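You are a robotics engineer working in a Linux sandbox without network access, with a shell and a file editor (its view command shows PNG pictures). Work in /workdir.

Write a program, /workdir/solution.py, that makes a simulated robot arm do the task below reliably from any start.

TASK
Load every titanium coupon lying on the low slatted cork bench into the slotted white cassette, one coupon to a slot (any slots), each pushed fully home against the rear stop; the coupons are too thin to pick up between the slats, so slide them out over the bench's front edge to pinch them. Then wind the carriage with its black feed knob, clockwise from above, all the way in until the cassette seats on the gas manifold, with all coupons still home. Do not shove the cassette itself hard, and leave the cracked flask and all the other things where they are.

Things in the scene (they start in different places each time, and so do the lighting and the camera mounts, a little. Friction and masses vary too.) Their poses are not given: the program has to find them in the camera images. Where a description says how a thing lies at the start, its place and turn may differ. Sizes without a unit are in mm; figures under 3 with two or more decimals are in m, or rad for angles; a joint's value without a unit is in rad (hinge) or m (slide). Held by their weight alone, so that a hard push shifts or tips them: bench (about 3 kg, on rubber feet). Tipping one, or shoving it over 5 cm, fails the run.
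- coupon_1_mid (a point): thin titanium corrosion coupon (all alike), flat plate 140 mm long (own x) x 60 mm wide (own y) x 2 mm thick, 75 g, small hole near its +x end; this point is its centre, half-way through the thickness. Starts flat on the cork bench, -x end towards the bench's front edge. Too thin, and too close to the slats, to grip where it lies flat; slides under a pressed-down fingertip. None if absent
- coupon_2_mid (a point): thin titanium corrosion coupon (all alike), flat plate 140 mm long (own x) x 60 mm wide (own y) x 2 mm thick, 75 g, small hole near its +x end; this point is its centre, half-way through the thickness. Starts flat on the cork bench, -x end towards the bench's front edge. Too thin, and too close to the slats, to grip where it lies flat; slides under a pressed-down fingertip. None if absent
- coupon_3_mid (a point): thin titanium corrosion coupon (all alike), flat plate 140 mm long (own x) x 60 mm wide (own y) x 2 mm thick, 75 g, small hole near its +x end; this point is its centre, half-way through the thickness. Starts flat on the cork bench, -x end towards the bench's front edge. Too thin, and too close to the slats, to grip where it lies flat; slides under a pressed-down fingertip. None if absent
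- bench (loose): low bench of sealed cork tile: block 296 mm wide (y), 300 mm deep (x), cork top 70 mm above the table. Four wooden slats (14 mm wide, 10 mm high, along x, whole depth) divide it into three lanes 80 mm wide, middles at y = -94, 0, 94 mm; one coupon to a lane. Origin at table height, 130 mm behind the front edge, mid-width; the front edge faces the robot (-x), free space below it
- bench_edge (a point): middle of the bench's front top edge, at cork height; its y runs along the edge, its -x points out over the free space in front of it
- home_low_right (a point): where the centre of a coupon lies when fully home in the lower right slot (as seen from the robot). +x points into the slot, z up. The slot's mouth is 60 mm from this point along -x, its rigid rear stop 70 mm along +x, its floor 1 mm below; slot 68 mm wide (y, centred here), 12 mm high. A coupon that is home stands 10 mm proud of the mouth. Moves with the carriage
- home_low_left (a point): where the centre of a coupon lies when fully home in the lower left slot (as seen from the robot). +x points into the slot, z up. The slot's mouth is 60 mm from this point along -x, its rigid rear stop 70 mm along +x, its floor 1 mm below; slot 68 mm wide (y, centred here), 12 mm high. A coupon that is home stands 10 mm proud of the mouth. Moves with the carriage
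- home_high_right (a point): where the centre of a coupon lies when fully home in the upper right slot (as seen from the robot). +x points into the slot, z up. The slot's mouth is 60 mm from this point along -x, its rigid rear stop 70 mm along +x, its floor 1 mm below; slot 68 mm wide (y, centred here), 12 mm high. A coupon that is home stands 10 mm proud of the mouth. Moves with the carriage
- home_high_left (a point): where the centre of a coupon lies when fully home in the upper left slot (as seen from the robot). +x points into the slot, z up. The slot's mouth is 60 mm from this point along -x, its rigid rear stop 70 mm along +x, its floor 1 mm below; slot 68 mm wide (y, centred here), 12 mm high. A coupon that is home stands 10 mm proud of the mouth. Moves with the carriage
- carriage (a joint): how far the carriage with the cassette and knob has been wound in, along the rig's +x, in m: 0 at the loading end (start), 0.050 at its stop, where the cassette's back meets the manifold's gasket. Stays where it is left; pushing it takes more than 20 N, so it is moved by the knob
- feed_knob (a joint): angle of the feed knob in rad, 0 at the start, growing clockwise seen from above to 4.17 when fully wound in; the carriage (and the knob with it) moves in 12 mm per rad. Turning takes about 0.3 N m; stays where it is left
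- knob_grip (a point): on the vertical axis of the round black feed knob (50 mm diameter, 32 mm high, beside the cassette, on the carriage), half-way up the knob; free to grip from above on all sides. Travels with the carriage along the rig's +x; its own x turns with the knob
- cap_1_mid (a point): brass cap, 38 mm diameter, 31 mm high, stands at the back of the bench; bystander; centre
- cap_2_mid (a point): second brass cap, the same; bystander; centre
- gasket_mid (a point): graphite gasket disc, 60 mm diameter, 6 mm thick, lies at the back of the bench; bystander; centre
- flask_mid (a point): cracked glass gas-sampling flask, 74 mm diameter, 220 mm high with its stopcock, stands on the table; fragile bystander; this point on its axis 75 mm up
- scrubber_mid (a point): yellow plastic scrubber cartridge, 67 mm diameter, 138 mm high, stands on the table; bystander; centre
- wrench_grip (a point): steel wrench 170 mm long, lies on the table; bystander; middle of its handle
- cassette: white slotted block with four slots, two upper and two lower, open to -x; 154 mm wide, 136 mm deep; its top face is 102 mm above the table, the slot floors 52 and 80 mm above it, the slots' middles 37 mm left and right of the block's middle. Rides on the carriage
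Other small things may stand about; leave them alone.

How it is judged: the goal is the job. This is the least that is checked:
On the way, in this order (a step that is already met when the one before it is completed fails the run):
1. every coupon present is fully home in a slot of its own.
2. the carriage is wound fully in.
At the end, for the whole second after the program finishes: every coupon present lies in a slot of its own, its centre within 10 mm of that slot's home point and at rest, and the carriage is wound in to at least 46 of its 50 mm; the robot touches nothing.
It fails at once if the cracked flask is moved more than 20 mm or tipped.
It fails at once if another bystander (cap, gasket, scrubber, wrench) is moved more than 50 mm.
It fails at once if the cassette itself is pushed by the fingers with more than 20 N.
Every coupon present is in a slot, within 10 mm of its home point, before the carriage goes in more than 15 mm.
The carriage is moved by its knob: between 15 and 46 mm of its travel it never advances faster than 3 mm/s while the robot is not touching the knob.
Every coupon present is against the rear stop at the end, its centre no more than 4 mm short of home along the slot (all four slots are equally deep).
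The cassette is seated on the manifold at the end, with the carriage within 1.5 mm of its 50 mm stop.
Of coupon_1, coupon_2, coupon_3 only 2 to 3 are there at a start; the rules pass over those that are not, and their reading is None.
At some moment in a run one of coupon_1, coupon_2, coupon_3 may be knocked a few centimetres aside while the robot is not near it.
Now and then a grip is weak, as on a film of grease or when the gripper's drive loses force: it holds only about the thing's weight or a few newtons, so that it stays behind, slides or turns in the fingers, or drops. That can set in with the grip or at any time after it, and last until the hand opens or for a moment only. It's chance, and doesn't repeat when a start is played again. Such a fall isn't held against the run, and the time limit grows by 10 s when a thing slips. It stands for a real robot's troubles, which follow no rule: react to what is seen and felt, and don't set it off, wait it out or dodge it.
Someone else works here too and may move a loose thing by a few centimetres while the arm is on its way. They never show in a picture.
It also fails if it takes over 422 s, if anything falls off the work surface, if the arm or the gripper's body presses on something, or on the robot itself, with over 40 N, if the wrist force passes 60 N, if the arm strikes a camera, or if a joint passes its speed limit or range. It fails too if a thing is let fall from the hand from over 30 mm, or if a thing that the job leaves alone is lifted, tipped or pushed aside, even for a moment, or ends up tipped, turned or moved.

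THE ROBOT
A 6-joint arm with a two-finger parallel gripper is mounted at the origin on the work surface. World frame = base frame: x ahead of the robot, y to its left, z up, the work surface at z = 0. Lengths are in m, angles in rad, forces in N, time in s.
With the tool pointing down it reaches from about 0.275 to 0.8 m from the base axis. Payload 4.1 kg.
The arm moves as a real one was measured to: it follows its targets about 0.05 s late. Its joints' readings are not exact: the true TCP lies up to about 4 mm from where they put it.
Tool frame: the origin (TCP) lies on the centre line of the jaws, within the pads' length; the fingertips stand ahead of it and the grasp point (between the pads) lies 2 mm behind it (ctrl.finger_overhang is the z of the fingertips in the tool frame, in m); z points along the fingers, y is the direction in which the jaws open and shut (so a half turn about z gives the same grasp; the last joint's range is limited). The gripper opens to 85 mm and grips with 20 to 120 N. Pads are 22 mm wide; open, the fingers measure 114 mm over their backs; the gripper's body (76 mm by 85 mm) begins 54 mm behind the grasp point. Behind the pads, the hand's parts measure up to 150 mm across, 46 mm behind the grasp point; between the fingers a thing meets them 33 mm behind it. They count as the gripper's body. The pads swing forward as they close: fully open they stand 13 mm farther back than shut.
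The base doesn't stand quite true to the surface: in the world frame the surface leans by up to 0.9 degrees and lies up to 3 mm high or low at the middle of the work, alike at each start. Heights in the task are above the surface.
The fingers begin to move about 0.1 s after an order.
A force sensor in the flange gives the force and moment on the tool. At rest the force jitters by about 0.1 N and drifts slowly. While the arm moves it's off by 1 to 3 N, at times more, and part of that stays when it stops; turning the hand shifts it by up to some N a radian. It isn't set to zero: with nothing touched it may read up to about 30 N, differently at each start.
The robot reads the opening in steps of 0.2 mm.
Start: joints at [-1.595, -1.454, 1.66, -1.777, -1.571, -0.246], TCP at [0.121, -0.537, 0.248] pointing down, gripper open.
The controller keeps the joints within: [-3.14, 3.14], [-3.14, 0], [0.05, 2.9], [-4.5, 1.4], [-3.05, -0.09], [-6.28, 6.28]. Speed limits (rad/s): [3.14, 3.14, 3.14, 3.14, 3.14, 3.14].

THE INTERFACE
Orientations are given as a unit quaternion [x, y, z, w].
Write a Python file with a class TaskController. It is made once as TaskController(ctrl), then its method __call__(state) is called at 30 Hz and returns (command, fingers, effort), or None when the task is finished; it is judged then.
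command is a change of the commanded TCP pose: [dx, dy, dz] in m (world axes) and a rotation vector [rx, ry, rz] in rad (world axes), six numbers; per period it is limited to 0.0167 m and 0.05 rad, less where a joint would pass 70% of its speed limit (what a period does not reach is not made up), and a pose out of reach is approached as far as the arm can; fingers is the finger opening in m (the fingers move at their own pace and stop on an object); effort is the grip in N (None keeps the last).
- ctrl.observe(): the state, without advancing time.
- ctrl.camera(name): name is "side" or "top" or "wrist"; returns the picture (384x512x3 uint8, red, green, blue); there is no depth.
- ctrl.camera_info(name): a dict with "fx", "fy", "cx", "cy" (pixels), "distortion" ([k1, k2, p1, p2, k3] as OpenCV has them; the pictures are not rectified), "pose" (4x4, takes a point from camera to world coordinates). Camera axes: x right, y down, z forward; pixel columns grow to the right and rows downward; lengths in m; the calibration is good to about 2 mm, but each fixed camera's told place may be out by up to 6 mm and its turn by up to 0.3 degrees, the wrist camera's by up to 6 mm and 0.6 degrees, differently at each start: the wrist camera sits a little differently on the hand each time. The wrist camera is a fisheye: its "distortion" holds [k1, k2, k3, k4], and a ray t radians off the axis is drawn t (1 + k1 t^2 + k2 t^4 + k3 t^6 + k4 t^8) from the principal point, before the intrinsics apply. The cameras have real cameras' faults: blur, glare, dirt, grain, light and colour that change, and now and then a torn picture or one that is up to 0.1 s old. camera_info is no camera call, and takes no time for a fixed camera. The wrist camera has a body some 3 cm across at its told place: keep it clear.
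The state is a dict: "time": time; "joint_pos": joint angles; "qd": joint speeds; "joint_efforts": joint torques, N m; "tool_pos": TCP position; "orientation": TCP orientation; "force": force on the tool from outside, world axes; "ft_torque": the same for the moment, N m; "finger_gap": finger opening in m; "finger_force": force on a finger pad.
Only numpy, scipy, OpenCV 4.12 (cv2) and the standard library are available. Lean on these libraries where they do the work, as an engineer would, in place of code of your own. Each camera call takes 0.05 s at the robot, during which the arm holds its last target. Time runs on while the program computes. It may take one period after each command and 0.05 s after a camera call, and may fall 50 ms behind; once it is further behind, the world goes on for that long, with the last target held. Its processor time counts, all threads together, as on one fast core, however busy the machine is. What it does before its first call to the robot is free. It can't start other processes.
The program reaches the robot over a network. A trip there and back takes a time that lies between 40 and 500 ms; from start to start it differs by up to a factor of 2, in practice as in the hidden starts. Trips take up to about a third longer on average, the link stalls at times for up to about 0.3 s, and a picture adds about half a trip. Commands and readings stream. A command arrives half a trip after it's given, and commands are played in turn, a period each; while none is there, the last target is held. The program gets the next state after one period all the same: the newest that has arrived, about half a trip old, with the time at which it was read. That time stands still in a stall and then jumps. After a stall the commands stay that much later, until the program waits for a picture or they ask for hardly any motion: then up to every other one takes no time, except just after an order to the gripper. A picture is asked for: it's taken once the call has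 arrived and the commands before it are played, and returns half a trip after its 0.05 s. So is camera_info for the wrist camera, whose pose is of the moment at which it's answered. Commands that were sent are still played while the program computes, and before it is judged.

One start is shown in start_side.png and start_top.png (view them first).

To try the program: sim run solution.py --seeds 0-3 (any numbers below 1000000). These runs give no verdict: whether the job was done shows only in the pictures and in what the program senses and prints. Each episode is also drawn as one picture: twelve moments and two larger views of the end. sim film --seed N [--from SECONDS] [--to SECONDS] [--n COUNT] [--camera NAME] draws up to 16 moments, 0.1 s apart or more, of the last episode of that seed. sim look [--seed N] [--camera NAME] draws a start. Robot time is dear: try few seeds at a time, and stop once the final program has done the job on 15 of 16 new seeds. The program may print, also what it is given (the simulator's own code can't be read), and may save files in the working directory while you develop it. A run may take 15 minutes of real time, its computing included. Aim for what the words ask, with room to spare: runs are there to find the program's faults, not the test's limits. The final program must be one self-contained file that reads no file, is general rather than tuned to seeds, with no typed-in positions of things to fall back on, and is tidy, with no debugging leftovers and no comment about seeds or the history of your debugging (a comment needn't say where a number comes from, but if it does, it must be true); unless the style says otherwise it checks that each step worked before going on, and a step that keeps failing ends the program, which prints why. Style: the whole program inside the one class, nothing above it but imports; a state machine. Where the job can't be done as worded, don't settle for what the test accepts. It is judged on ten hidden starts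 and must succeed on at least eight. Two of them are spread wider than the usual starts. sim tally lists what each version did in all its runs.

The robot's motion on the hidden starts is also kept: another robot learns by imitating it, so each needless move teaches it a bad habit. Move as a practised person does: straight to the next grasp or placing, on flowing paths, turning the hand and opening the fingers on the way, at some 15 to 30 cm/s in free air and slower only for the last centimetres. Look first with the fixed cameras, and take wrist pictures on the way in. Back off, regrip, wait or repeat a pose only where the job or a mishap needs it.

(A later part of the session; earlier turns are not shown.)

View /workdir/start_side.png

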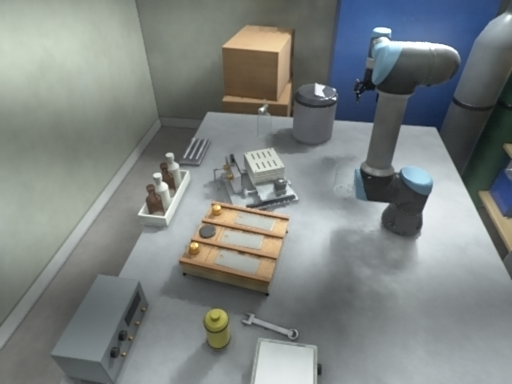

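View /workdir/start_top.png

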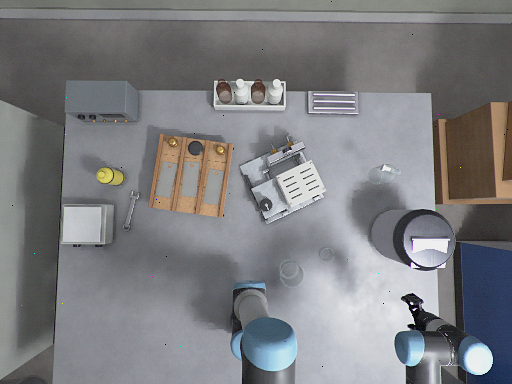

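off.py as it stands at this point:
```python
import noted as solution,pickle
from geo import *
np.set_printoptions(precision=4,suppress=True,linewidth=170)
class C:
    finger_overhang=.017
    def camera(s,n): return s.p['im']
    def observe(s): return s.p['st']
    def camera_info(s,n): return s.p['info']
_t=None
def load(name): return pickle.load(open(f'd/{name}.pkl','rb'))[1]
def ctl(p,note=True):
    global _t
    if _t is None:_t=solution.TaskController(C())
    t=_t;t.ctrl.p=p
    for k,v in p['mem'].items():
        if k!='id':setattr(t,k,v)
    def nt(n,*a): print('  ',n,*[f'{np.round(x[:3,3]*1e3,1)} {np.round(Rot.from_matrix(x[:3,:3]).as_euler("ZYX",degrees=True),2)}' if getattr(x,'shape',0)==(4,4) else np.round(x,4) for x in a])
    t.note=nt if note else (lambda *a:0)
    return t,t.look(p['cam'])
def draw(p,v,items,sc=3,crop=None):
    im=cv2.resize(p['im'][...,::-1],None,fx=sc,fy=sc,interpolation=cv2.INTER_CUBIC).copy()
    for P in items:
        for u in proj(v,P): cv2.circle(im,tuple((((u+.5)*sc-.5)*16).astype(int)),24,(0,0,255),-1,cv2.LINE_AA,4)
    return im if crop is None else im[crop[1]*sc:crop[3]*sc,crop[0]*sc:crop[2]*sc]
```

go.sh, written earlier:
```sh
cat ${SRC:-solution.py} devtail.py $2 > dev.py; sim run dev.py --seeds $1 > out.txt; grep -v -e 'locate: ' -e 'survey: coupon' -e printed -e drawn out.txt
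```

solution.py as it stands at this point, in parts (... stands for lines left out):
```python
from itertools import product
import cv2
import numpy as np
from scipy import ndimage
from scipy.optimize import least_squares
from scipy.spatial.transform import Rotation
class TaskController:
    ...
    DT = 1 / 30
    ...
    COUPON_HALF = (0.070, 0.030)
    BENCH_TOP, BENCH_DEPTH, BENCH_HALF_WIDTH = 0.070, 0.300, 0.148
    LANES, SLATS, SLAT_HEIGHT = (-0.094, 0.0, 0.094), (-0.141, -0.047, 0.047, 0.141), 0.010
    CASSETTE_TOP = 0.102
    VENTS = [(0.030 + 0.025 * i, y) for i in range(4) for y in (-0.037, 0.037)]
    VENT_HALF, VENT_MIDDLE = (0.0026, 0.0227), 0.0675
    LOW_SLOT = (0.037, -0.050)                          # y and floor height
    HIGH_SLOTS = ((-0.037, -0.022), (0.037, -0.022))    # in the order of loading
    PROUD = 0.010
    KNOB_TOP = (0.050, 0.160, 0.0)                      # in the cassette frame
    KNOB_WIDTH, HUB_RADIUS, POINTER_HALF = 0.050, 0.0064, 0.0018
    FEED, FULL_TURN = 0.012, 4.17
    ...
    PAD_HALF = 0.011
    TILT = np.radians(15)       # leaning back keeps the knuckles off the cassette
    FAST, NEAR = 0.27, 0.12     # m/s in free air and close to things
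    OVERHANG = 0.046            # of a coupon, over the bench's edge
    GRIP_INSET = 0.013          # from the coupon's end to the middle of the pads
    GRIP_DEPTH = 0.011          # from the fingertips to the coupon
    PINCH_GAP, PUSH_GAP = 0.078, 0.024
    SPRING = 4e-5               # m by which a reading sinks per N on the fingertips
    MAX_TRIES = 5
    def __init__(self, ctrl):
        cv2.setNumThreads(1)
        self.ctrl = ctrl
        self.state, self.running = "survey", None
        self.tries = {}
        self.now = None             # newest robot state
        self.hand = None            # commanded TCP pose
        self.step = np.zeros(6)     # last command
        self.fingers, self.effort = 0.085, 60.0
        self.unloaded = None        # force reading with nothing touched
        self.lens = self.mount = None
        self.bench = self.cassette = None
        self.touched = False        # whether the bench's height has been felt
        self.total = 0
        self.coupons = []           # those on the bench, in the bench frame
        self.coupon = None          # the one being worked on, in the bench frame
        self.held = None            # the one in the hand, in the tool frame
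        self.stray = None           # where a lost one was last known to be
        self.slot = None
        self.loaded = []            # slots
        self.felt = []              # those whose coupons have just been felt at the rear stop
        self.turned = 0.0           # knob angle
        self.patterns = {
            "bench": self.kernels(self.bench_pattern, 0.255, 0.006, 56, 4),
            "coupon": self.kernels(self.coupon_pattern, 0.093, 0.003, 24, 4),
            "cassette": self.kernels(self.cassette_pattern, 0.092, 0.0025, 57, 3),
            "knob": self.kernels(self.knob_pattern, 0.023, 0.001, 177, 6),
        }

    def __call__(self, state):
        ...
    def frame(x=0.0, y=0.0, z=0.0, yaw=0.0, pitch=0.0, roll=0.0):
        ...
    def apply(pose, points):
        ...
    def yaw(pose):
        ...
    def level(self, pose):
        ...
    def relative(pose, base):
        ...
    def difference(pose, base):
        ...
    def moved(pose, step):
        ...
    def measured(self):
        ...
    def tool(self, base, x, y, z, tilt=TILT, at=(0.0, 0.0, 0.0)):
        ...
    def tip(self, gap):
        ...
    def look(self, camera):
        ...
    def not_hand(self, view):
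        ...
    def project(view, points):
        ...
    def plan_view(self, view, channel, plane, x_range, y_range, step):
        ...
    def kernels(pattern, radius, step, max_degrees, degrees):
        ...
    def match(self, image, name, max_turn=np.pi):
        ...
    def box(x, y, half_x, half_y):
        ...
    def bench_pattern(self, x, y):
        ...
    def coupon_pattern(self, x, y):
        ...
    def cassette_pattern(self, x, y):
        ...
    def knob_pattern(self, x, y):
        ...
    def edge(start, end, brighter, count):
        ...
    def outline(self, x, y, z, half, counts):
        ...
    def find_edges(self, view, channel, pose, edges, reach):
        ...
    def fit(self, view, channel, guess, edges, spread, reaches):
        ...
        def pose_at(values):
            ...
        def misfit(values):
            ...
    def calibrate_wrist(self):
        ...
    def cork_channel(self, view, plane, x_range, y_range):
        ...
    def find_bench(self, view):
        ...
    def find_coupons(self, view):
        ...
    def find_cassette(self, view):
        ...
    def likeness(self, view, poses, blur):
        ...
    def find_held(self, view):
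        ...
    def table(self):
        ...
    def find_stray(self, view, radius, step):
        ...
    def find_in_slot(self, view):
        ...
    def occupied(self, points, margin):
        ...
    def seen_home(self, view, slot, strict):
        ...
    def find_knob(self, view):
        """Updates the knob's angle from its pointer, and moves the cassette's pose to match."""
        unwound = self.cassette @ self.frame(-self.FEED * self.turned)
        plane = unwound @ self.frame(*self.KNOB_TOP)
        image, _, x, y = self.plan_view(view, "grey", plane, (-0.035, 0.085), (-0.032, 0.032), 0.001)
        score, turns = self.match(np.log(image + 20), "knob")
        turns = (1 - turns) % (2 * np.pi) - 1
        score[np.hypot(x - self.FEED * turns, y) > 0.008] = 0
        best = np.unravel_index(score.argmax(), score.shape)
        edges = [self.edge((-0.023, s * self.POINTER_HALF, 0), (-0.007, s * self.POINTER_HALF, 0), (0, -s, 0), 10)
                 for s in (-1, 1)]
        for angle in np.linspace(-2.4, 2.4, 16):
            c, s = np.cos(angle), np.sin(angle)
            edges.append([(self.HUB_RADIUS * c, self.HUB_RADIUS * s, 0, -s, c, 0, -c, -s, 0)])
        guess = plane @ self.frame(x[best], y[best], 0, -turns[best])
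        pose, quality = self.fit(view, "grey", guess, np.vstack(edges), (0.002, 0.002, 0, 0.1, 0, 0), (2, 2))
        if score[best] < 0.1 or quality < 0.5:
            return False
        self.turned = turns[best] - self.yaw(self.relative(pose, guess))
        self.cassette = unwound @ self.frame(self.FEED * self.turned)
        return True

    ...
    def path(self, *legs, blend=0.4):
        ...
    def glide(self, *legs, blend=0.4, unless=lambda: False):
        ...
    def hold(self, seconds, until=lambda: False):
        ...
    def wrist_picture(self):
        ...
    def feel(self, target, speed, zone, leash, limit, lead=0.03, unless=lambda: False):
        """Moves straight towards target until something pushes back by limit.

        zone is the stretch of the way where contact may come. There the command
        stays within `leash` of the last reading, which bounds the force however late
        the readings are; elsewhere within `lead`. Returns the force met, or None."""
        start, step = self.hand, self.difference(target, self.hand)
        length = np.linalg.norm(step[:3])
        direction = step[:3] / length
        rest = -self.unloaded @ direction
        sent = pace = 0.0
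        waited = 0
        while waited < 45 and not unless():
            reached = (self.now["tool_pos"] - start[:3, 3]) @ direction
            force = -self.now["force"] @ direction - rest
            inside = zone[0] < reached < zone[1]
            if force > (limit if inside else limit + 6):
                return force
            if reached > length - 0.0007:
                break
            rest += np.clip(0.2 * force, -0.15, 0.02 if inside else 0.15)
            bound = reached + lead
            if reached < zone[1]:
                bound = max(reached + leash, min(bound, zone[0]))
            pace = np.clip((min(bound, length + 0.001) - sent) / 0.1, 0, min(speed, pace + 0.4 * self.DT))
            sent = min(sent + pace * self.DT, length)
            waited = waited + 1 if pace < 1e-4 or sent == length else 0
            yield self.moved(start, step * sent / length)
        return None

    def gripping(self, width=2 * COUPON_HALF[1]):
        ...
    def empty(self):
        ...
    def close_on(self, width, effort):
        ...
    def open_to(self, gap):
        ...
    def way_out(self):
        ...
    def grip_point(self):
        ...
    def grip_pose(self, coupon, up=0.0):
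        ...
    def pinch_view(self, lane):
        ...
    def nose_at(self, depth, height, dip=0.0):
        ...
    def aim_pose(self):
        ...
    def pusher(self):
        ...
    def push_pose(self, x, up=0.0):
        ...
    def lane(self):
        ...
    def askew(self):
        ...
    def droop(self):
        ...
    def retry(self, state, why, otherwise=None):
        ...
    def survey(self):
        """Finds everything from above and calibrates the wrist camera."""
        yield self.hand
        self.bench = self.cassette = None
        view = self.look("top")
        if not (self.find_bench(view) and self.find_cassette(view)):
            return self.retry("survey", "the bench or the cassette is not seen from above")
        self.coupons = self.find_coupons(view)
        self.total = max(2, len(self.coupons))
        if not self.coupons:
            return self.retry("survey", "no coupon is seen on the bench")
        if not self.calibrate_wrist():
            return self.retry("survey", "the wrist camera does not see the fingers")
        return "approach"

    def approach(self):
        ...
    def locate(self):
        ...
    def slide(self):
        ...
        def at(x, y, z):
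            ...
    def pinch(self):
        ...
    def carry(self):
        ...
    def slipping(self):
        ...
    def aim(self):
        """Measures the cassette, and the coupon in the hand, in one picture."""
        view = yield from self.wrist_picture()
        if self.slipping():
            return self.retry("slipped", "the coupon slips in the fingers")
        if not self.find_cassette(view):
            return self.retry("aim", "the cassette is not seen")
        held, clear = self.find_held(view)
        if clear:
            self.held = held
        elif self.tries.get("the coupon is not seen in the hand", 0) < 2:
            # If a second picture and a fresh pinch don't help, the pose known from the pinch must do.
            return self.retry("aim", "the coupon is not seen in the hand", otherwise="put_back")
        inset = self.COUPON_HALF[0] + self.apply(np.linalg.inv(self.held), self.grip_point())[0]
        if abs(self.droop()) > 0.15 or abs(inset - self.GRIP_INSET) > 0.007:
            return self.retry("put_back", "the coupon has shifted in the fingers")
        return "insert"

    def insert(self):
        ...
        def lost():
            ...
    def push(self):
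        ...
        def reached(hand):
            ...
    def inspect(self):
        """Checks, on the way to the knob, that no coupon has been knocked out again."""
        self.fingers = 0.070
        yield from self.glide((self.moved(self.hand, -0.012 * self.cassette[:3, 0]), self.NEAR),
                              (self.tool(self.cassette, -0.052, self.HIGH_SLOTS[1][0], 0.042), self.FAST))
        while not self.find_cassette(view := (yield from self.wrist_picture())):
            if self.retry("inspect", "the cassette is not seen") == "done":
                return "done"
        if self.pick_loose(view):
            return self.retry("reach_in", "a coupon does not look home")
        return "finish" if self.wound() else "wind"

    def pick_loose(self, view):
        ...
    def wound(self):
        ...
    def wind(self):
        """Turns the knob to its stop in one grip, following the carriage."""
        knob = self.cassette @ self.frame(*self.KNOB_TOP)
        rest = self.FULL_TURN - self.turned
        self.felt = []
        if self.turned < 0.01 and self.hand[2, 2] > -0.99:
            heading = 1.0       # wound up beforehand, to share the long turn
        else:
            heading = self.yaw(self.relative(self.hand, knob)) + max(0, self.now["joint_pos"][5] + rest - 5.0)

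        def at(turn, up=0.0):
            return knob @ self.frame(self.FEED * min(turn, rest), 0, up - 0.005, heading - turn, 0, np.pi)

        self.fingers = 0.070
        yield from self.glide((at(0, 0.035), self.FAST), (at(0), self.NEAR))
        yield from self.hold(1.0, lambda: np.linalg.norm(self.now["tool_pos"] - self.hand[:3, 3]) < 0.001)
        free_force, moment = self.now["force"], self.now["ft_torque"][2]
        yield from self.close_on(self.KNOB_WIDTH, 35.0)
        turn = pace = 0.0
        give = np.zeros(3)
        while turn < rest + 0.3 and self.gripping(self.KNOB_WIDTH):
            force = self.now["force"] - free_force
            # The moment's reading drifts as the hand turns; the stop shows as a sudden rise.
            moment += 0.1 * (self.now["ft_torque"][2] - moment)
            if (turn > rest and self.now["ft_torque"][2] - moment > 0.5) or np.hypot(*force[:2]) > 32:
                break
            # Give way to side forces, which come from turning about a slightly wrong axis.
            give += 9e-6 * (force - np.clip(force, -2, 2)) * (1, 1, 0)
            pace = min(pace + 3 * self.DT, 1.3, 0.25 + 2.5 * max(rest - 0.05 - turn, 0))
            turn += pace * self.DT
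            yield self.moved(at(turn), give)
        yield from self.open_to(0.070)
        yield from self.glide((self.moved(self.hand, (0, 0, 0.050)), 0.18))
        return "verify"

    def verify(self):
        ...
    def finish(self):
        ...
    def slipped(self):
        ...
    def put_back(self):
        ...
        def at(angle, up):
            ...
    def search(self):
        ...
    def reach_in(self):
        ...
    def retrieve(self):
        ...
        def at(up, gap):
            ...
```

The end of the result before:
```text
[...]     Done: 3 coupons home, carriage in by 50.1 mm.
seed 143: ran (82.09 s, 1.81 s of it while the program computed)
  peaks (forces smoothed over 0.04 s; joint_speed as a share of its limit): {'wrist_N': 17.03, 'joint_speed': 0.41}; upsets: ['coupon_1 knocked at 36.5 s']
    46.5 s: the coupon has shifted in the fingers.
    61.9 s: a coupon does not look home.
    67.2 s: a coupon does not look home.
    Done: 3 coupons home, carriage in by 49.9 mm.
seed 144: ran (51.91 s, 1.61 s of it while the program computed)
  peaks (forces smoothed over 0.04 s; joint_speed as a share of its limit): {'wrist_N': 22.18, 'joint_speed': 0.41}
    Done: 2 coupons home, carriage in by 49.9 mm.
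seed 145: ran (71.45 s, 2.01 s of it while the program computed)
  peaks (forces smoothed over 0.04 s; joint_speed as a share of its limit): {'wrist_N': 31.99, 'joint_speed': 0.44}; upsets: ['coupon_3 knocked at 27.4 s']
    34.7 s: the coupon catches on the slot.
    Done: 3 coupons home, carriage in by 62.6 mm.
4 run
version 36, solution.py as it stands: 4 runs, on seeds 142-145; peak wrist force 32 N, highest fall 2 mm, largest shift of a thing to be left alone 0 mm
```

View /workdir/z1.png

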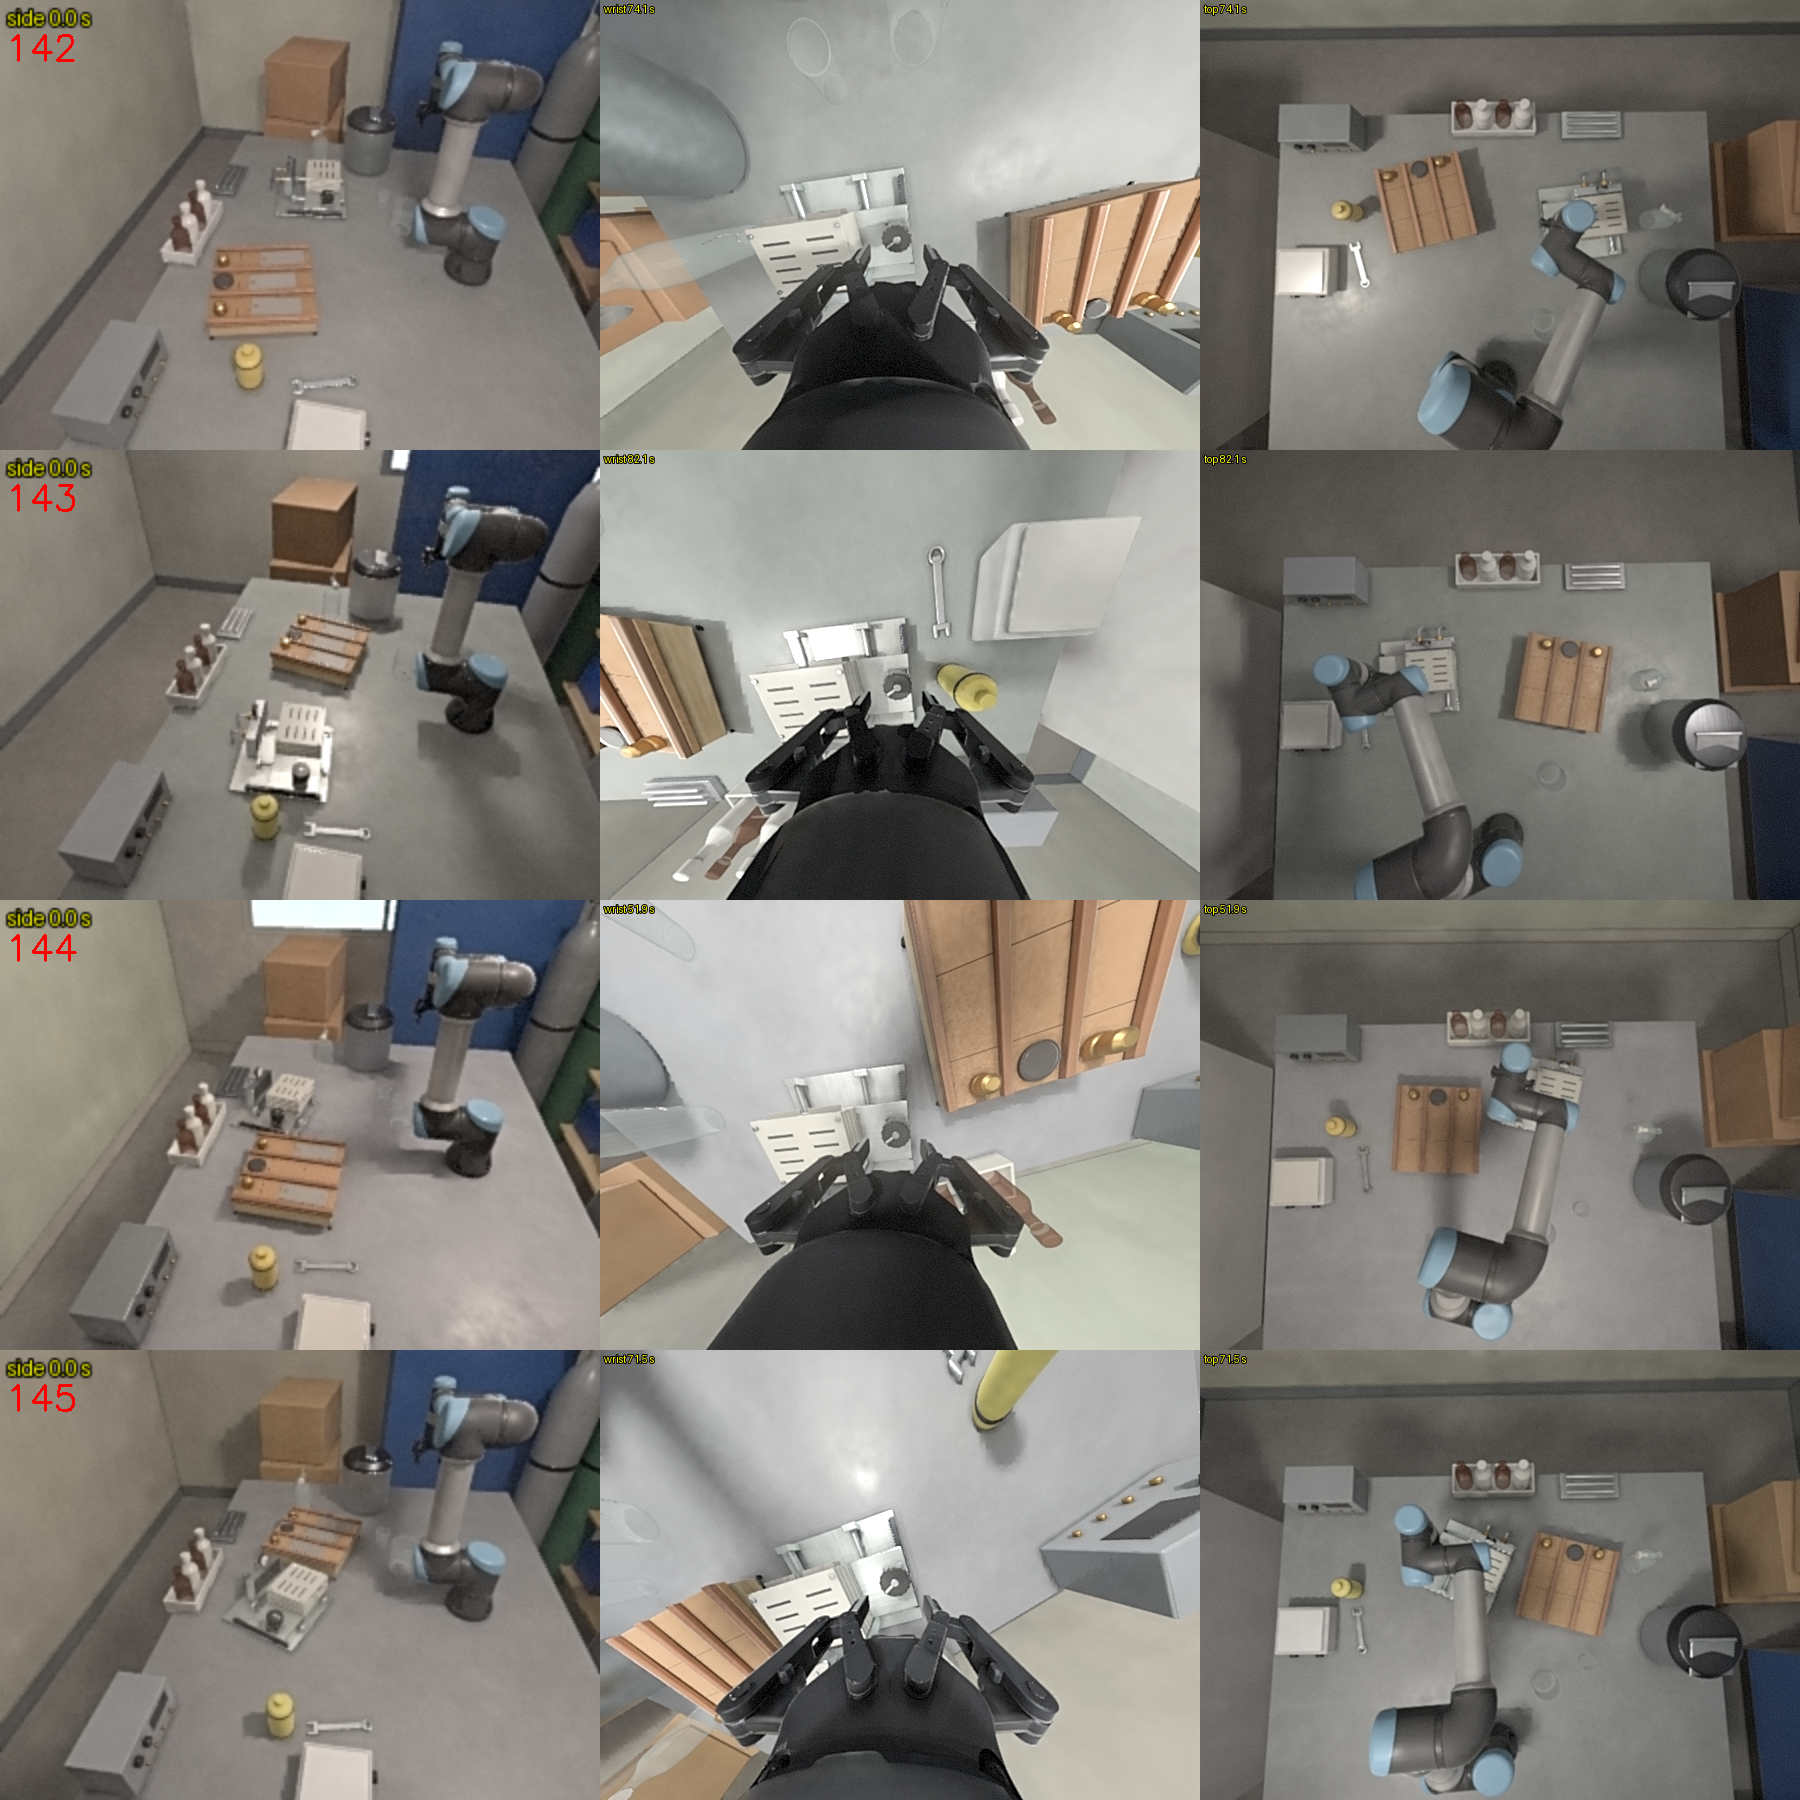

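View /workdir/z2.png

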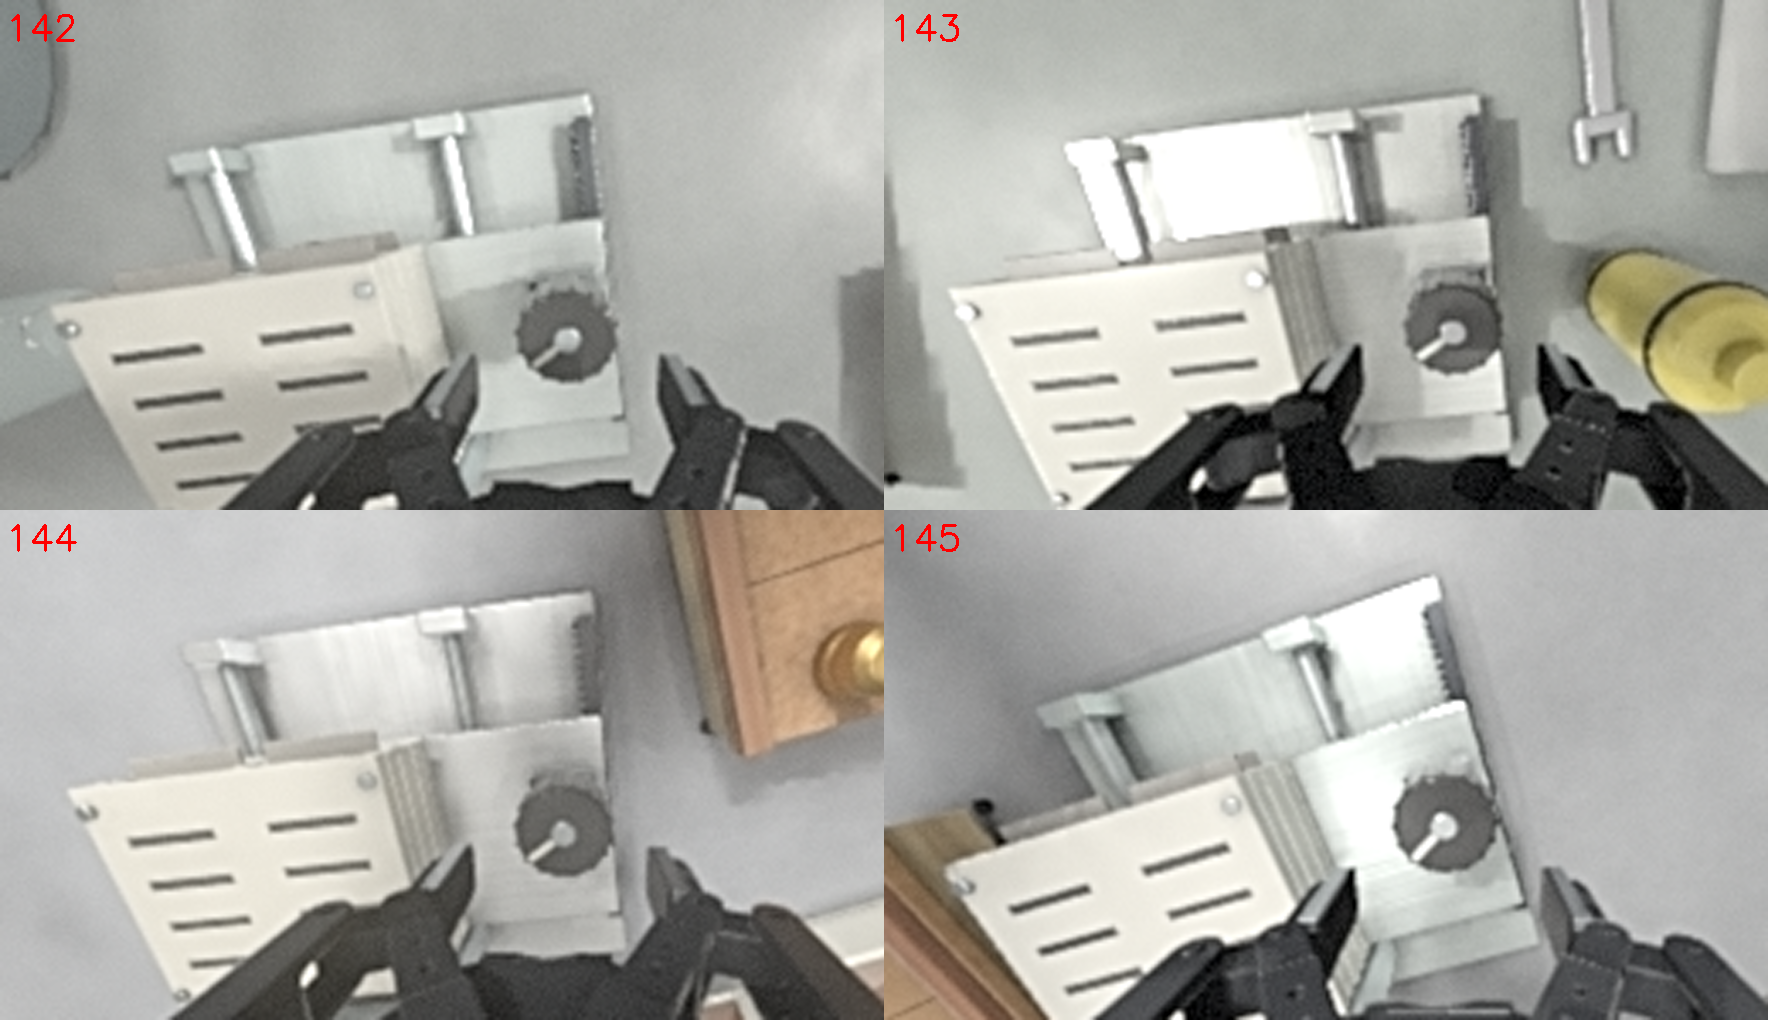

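```bash
cd /workdir && sim film --seed 145 --from 26 --to 38 --n 16 --camera wrist; cp $(ls -t *.png */*.png 2>/dev/null | head -1) z2.png;  SRC=noted.py sh go.sh 145
```

View /workdir/z2.png

```text
picture: /workdir/pics/part_16_145.png
seed 145: ran (73.53 s, 1.88 s of it while the program computed)
  peaks (forces smoothed over 0.04 s; joint_speed as a share of its limit): {'wrist_N': 16.46, 'joint_speed': 0.41}; upsets: ['coupon_3 knocked at 27.4 s']
    id 103412_52963
      0.3 survey: bench [ 405.4 -211.4   70. ] [-15.64   0.     0.  ] 0.8011 1.0000
      0.3 survey: cassette [501.9  89.  102. ] [-23.54   0.     0.  ] 0.2470 1.0000
      7.3 slide: touch -0.0016 3.1824
      14.2 aim: cassette [505.8  88.3 101. ] [-23.3    0.45   0.28] 0.2251 1.0000
      14.2 aim: held [ 1.3 -0.1  0.8] [0.09 1.51 0.  ] 0.6068 0.9545 0.5664
      14.2 aim: held [ 1.3 -0.1  0.8] [ 0.09  1.49 -0.  ] 0.6066 0.9545 0.5663
      17.9 insert: inserted 0.0951 None [ 1.1388  0.401  -0.2687]
      20.8 push: stop -0.0097 3.9468
      25.3 slide: touch -0.0001 3.9689
      31.6 aim: cassette [505.   88.2 101.2] [-23.31   0.41   0.2 ] 0.2351 1.0000
      31.6 aim: held [0.9 0.  0.9] [-0.05  1.31 -0.  ] 0.6401 1.0000 0.6305
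      31.6 aim: held [1. 0. 1.] [-0.04  1.38 -0.  ] 0.6421 1.0000 0.6322
      35.2 insert: inserted 0.0948 None [-0.672   0.0674  0.2709]
      38.1 push: stop -0.0097 3.8649
      42.5 slide: touch -0.0004 3.7094
      49.2 aim: cassette [505.7  88.3 100.4] [-23.26   0.44   0.35] 0.2288 1.0000
      49.2 aim: held [ 1.  -0.   0.8] [0.07 1.25 0.  ] 0.6955 0.9394 0.6428
      49.2 aim: held [ 1.  -0.   0.8] [0.07 1.25 0.  ] 0.6955 0.9394 0.6428
      52.9 insert: inserted 0.0946 None [1.1909 0.5345 1.1493]
      56.0 push: stop -0.0096 4.7435
      57.3 inspect: cassette [505.5  87.4 100.7] [-23.19   0.6    0.45] 0.2483 1.0000
      57.3 inspect: home (0.037, -0.05) 0.0335 0.0115 0.0295 True
    57.3 s: a coupon does not look home.
      62.3 push: stop -0.0094 4.0549
      63.6 inspect: cassette [505.5  87.5 100.9] [-23.18   0.59   0.47] 0.2525 1.0000
      63.6 inspect: home (-0.037, -0.022) 0.0130 0.0114 0.0029 True
      70.4 wind: wound 4.2839 [-0.7585 -2.1322  0.    ] [1.3462 0.0764 8.4601] 0.9375
      71.8 verify: knob [50.4 -2.3 -0. ] [122.53   0.     0.  ] 0.5753 0.9167 4.1447
      71.8 verify: cassette [551.2  66.6 100.6] [-23.34   0.15   0.18] 0.1526 1.0000
      71.8 verify: home (-0.037, -0.022) 0.0110 0.0307 0.0090 True
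      71.8 verify: home (0.037, -0.022) 0.0110 0.0323 0.0097 False
      71.8 verify: home (0.037, -0.05) 0.0095 0.0311 0.0133 False
    Done: 3 coupons home, carriage in by 49.7 mm.
1 run
```

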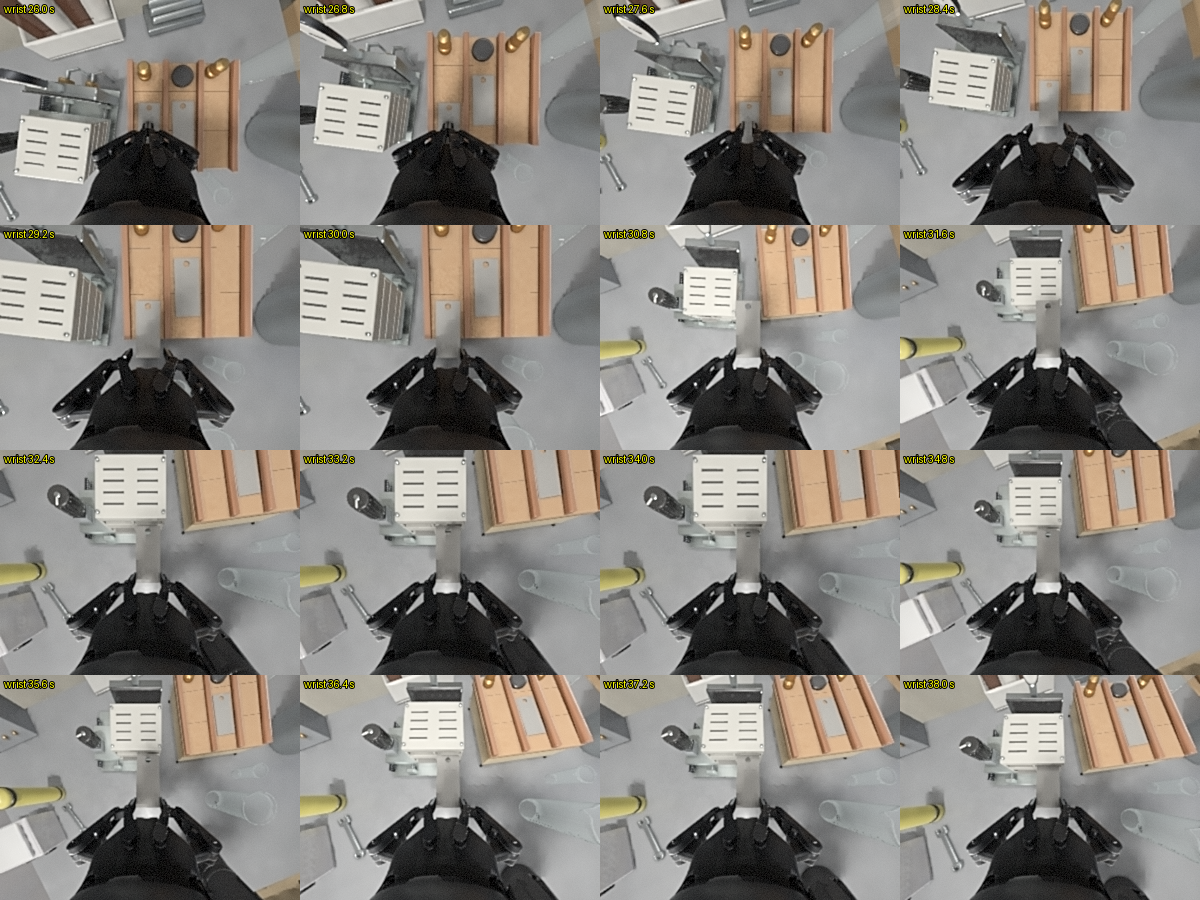

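```bash
cd /workdir && cat > t21.py <<'E'
from off import *
import glob,os
rng=np.random.default_rng(1)
for f in sorted(glob.glob('d/[01]*.pkl'),key=os.path.getmtime)[-14:]:
  for p in load(f[2:-4]):
    if not p['tag'].startswith('aim'):continue
    R=[]
    for k in range(12):
        im=p['im'].astype('f4')
        if k: im=cv2.GaussianBlur(im,(0,0),rng.uniform(.1,1.0))*rng.uniform(.85,1.15,3).mean()+rng.normal(0,2.5,im.shape)
        t,v=ctl(dict(p,im=np.clip(im,0,255).astype('u1')),False)
        e=t.held.copy()
        if k: t.held=t.held@t.frame(*rng.normal(0,.0007,3))
        ok=t.find_cassette(v);h,c=t.find_held(v)
        if ok and c: R.append(np.r_[t.apply(t.relative(t.measured()@h,t.cassette),(.07,0,0)),t.apply(t.relative(h,e),(.07,0,0))-(.07,0,0)])
    R=np.array(R)*1e3
    if len(R):print(f[2:-4],p['tag'],len(R),'vs pinch',np.median(R[:,3:],0).round(1),'spread',(R[:,:3]-np.median(R[:,:3],0)).min(0).round(1),(R[:,:3]-np.median(R[:,:3],0)).max(0).round(1))
E
python3 t21.py; python3 - <<'E'
import cv2,numpy as np
a=cv2.imread('/workdir/pics/part_16_145.png');h,w=a.shape[0]//4,a.shape[1]//4
t=[cv2.resize(a[(i//4)*h:(i//4)*h+h*2//3,(i%4)*w+w//8:(i%4)*w+w*3//4],None,fx=3,fy=3,interpolation=cv2.INTER_CUBIC) for i in (7,9,10,11,12,14)]
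cv2.imwrite('/workdir/z1.png',np.vstack([np.hstack(t[:3]),np.hstack(t[3:])]))
E
```

View /workdir/z1.png

```text
090538_15450 aim 14.2 12 vs pinch [ 0.5 -0.1 -2.2] spread [-1.1 -0.1 -0.4] [0.4 0.2 1. ]
090538_15450 aim 35.0 12 vs pinch [ 0.5 -0.1 -1.9] spread [-0.4 -0.1 -1.3] [0.7 0.1 0.7]
090538_15450 aim 50.9 12 vs pinch [-0.8 -0.2  0.2] spread [-0.4 -0.1 -0.4] [0.9 0.1 0.5]
090538_15450 aim 70.3 12 vs pinch [-0.5 -0.1 -0.1] spread [-0.5 -0.1 -0.9] [0.9 0.1 0.5]
090538_15450 aim 87.3 12 vs pinch [ 0.3 -0.3 -1.1] spread [-0.6 -0.2 -0.9] [0.5 0.1 0.6]
091742_11237 aim 14.2 12 vs pinch [ 1.  -0.3 -2.2] spread [-0.8 -0.1 -0.4] [0.7 0.2 1.5]
091742_11237 aim 31.4 12 vs pinch [ 0.4 -0.3  0.2] spread [-0.7 -0.1 -0.7] [0.7 0.2 1.2]
091742_11237 aim 57.4 12 vs pinch [ 0.1 -0.1 -0.8] spread [-0.9 -0.3 -0.6] [1.1 0.3 2.8]
092514_20353 aim 14.4 12 vs pinch [ 0.9  0.4 -1.3] spread [-0.2 -0.2 -0.4] [0.2 0.1 1.1]
092514_20353 aim 21.6 12 vs pinch [ 0.3  0.2 -0.3] spread [-0.4 -0.5 -0.5] [0.3 0.1 0.5]
092514_20353 aim 39.8 12 vs pinch [ 0.5 -0.  -1.6] spread [-1.4 -0.9 -0.8] [0.4 0.3 4.6]
092514_20353 aim 46.9 12 vs pinch [ 0.7  0.1 -2. ] spread [-0.8 -0.2 -0.7] [0.3 0.2 2.8]
092514_20353 aim 61.3 12 vs pinch [ 0.6  0.2 -1.7] spread [-0.5 -0.1 -1. ] [0.6 0.2 0.5]
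095447_37241 aim 16.6 12 vs pinch [ 0.6  0.  -2. ] spread [-0.2 -0.2 -0.3] [0.2 0.1 0.3]
095447_37241 aim 36.5 12 vs pinch [ 0.  -0.1 -0.1] spread [-0.4 -0.1 -0.2] [0.3 0.2 0.8]
095810_23847 aim 13.6 12 vs pinch [ 0.9  0.  -2.2] spread [-0.4 -0.2 -1.1] [0.5 0.1 0.8]
095810_23847 aim 29.5 12 vs pinch [ 0.7  0.  -1.5] spread [-0.4 -0.2 -0.8] [0.5 0.1 1.2]
095810_37241 aim 16.7 12 vs pinch [ 0.4  0.  -1.7] spread [-0.4 -0.1 -0.5] [0.3 0.1 0.3]
095810_37241 aim 36.5 12 vs pinch [ 0.2 -0.  -0.2] spread [-0.3 -0.1 -0.3] [0.2 0.2 0.6]
100808_25782 aim 12.8 12 vs pinch [-0.2 -0.3  1.4] spread [-0.5 -0.3 -0.3] [0.4 0.2 1.1]
101314_25782 aim 13.3 12 vs pinch [-0.5 -0.5  1.6] spread [-0.3 -0.3 -0.5] [0.5 0.4 0.7]
101314_25782 aim 30.5 12 vs pinch [-1.5  2.1  1.7] spread [-0.9 -0.4 -3.5] [0.8 0.3 0.8]
101908_62739 aim 14.3 12 vs pinch [ 0.6  0.3 -1.9] spread [-0.2 -0.3 -0.5] [0.3 0.1 1.1]
101908_62739 aim 35.5 12 vs pinch [-1.2  0.3  0.6] spread [-2.8 -0.1 -0.8] [5.1 0.1 0.6]
101908_21476 aim 15.0 12 vs pinch [ 2.  -0.3 -4.6] spread [-0.3 -0.1 -0.7] [1.  0.2 0.4]
101908_21476 aim 32.6 12 vs pinch [-0.3 -0.1 -1. ] spread [-0.9 -0.1 -0.6] [0.3 0.1 0.6]
101908_21476 aim 50.9 12 vs pinch [ 1.2 -0.  -3.4] spread [-0.2 -0.1 -0.6] [0.4 0.1 0.3]
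102838_22177 aim 14.2 12 vs pinch [ 0.8 -0.7 -2.5] spread [-1.  -0.1 -0.8] [0.6 0.3 0.9]
102838_22177 aim 30.7 12 vs pinch [-1.  -0.6 -0.2] spread [-0.7 -0.3 -1.2] [0.8 0.1 1.1]
102838_22177 aim 47.4 12 vs pinch [-0.1 -0.6 -1.2] spread [-1.2 -0.1 -0.5] [0.5 0.1 1.3]
103412_52963 aim 14.2 12 vs pinch [ 1.1  0.  -2.2] spread [-0.5 -0.4 -0.7] [0.7 0.3 2.1]
103412_52963 aim 31.6 12 vs pinch [ 1.1 -0.1 -2.3] spread [-0.8 -0.2 -1.4] [0.9 0.4 1.1]
103412_52963 aim 49.2 12 vs pinch [ 0.9  0.1 -1.9] spread [-0.2 -0.1 -0.3] [0.4 0.2 0.8]
```

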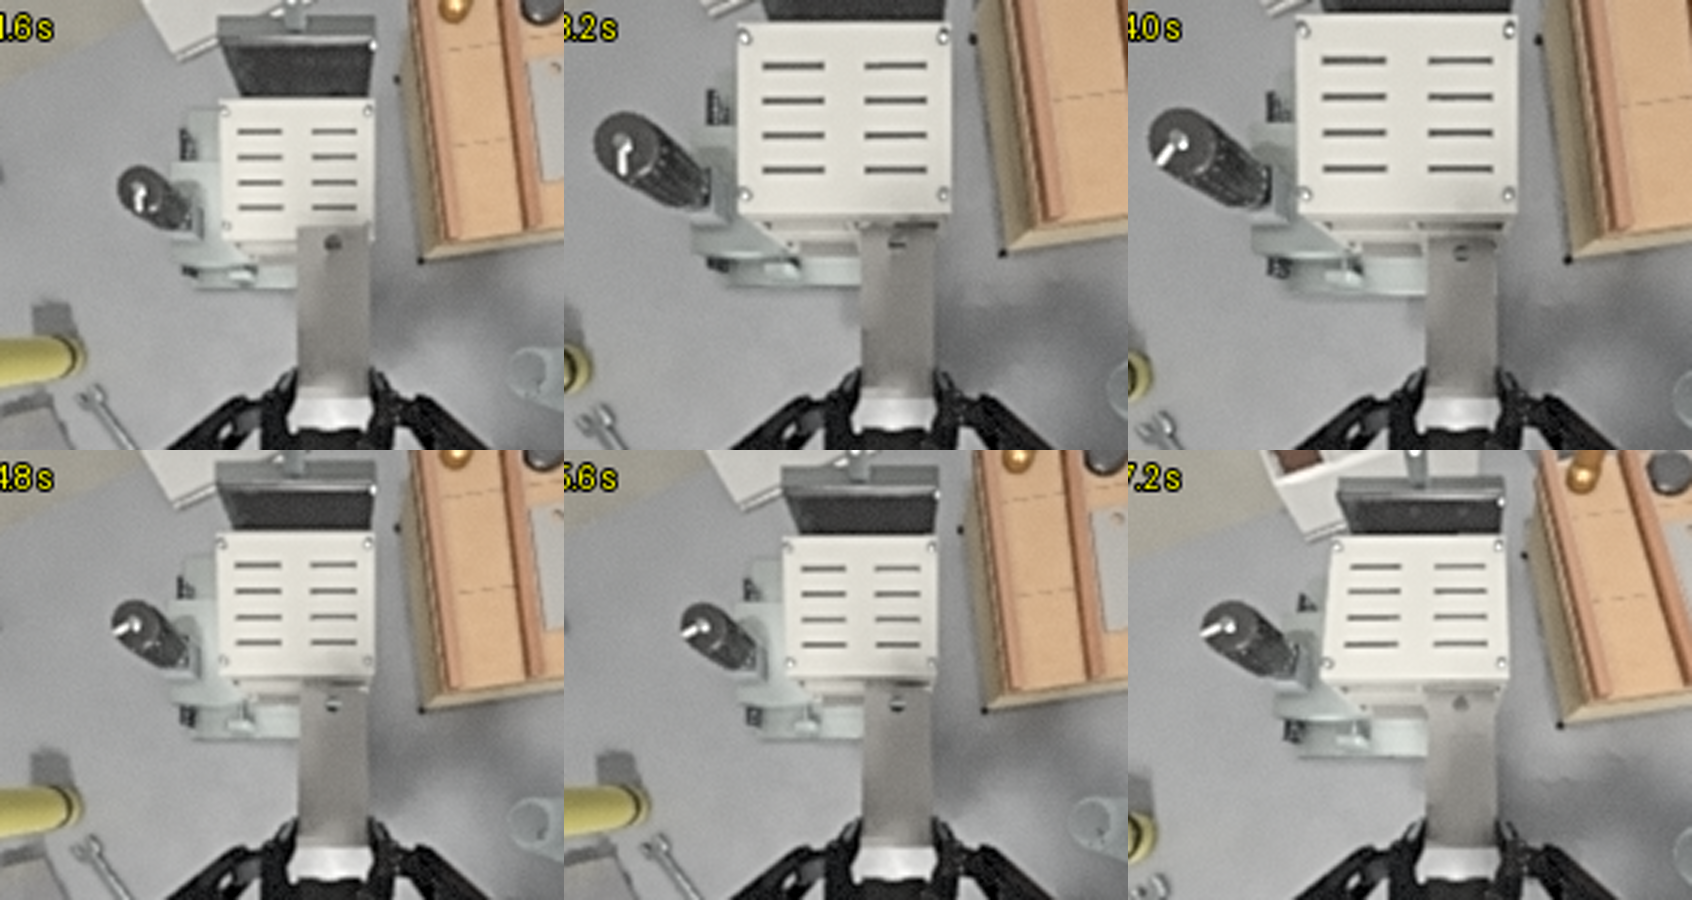

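```bash
cd /workdir && python3 - <<'E'
s=open('noted.py').read()
def r(a,b):
    global s
    assert s.count(a)==1,(s.count(a),a); s=s.replace(a,b)
r('''            bound = reached + lead
            if reached < zone[1]:
                bound = max(reached + leash, min(bound, zone[0]))
''','''            bound = reached + np.clip(max(zone[0] - reached, leash + 0.6 * (reached - zone[1])), leash, lead)
''')
r('''        the readings are; elsewhere within `lead`. Returns the force met, or None."""''',
'''        the readings are. Past the zone the leash lengthens gradually, up to `lead`.
        Returns the force met, or None."""''')
r('''        score[np.hypot(x - self.FEED * turns, y) > 0.008] = 0
''','''        score[(np.hypot(x - self.FEED * turns, y) > 0.008) | (turns > self.FULL_TURN + 0.2)] = 0
''')
r('''        self.bench = self.cassette = None
        self.touched''','''        self.bench = self.cassette = None
        self.origin = None          # the cassette before anything has touched it
        self.touched''')
r('''            return self.retry("aim", "the cassette is not seen")
''','''            return self.retry("aim", "the cassette is not seen")
        if self.origin is None:
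            self.origin = self.cassette
''')
r('''        if self.pick_loose(view):
            return self.retry("reach_in", "a coupon does not look home")
''','''        travel = self.relative(self.cassette, self.origin)[0, 3]
        if travel > 0.003 and not self.wound():
            self.turned = travel / self.FEED    # a coupon that caught has moved the carriage
        if self.pick_loose(view):
            return self.retry("reach_in", "a coupon does not look home")
''')
r('''        if self.turned < 0.01 and self.hand[2, 2] > -0.99:
            heading = 1.0 ''','''        if self.hand[2, 2] > -0.99:
            heading = 1.0 ''')
open('noted.py','w').write(s)
E
cat > ov_miss.py <<'E'
_B2=TaskController
class TaskController(_B2):
    k=0
    def insert(s):
        s.k+=1
        if s.k==1: s.held=s.held@s.frame(0.005,0,0.008)
        if s.k==3: s.held=s.held@s.frame(0.008,0,-0.008)
        return (yield from super().insert())
E
SRC=noted.py sh go.sh 144 ov_miss.py
```

```text
seed 144: ran (63.32 s, 1.45 s of it while the program computed)
  peaks (forces smoothed over 0.04 s; joint_speed as a share of its limit): {'wrist_N': 25.48, 'joint_speed': 0.41}
    id 103854_30712
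      0.3 survey: bench [412.5 189.4  70. ] [-2.91  0.    0.  ] 0.7074 1.0000
      0.3 survey: cassette [ 569.4 -206.3  102. ] [-13.77   0.     0.  ] 0.2421 1.0000
      8.2 slide: touch -0.0021 3.0947
      14.4 aim: cassette [ 577.9 -207.1   99.9] [-13.25  -0.27  -0.2 ] 0.2395 1.0000
      14.4 aim: held [-0.1 -0.  -1. ] [ 0.1 -0.1 -0. ] 0.7227 0.9697 0.6913
      14.4 aim: held [-0.1 -0.  -1. ] [ 0.1 -0.1  0. ] 0.7227 0.9697 0.6913
      17.0 insert: inserted 0.0052 10.2569 [-11.3849   2.4723   0.3822]
    18.1 s: the coupon catches on the slot.
      18.7 aim: cassette [ 579.7 -207.5   99.7] [-13.3   -0.25  -0.24] 0.2389 1.0000
      18.7 aim: held [-0.1 -0.1 -0.7] [ 0.12  0.08 -0.  ] 0.7455 0.9242 0.5927
      18.7 aim: held [-0.1 -0.1 -0.7] [0.12 0.06 0.  ] 0.7451 0.9242 0.5922
      24.0 insert: inserted 0.0936 None [ 0.5382 -0.2723 -0.222 ]
      27.1 push: stop -0.0106 3.7833
      32.5 slide: touch -0.0003 3.8038
      39.2 aim: cassette [ 580.8 -207.3  100.1] [-13.3   -0.26  -0.17] 0.2265 1.0000
      39.2 aim: held [ 0.1 -0.1 -1. ] [ 0.17 -0.02 -0.  ] 0.7176 0.9394 0.6639
      39.2 aim: held [ 0.1 -0.1 -1. ] [ 0.17 -0.02 -0.  ] 0.7176 0.9394 0.6639
      42.2 insert: inserted 0.0080 15.7201 [-16.0064   1.6096   1.1385]
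    43.1 s: the coupon catches on the slot.
      43.6 aim: cassette [ 583.8 -208.    99.8] [-13.36  -0.26  -0.22] 0.2661 1.0000
      43.6 aim: held [12.3 -0.1 -0.9] [0.11 0.01 0.  ] 0.4057 0.9077 0.3178
      43.6 aim: held [ 0.2 -0.1 -1. ] [ 0.13  0.05 -0.01] 0.6797 0.9394 0.5313
      48.8 insert: inserted 0.0939 None [ 0.2591 -0.7595  0.7865]
      51.8 push: stop -0.0107 3.8743
      53.0 inspect: cassette [ 583.7 -209.2   98.7] [-13.28  -0.39  -0.17] 0.2693 1.0000
      53.0 inspect: home (-0.037, -0.022) 0.0115 0.0374 0.0045 False
      59.9 wind: wound 3.9024 [ 0.7378 -1.3997  0.    ] [14.4931 -5.6146 -4.1202] 0.6140
      61.5 verify: knob [51.2 -1.7  0. ] [121.04   0.     0.  ] 0.3438 0.9722 4.1706
      61.5 verify: cassette [ 627.7 -220.9   96.9] [-13.23   0.28   0.37] 0.2453 1.0000
      61.5 verify: home (-0.037, -0.022) 0.0095 0.0475 0.0025 False
      61.5 verify: home (0.037, -0.022) 0.0105 0.0293 0.0075 True
    Done: 2 coupons home, carriage in by 50.0 mm.
1 run
```

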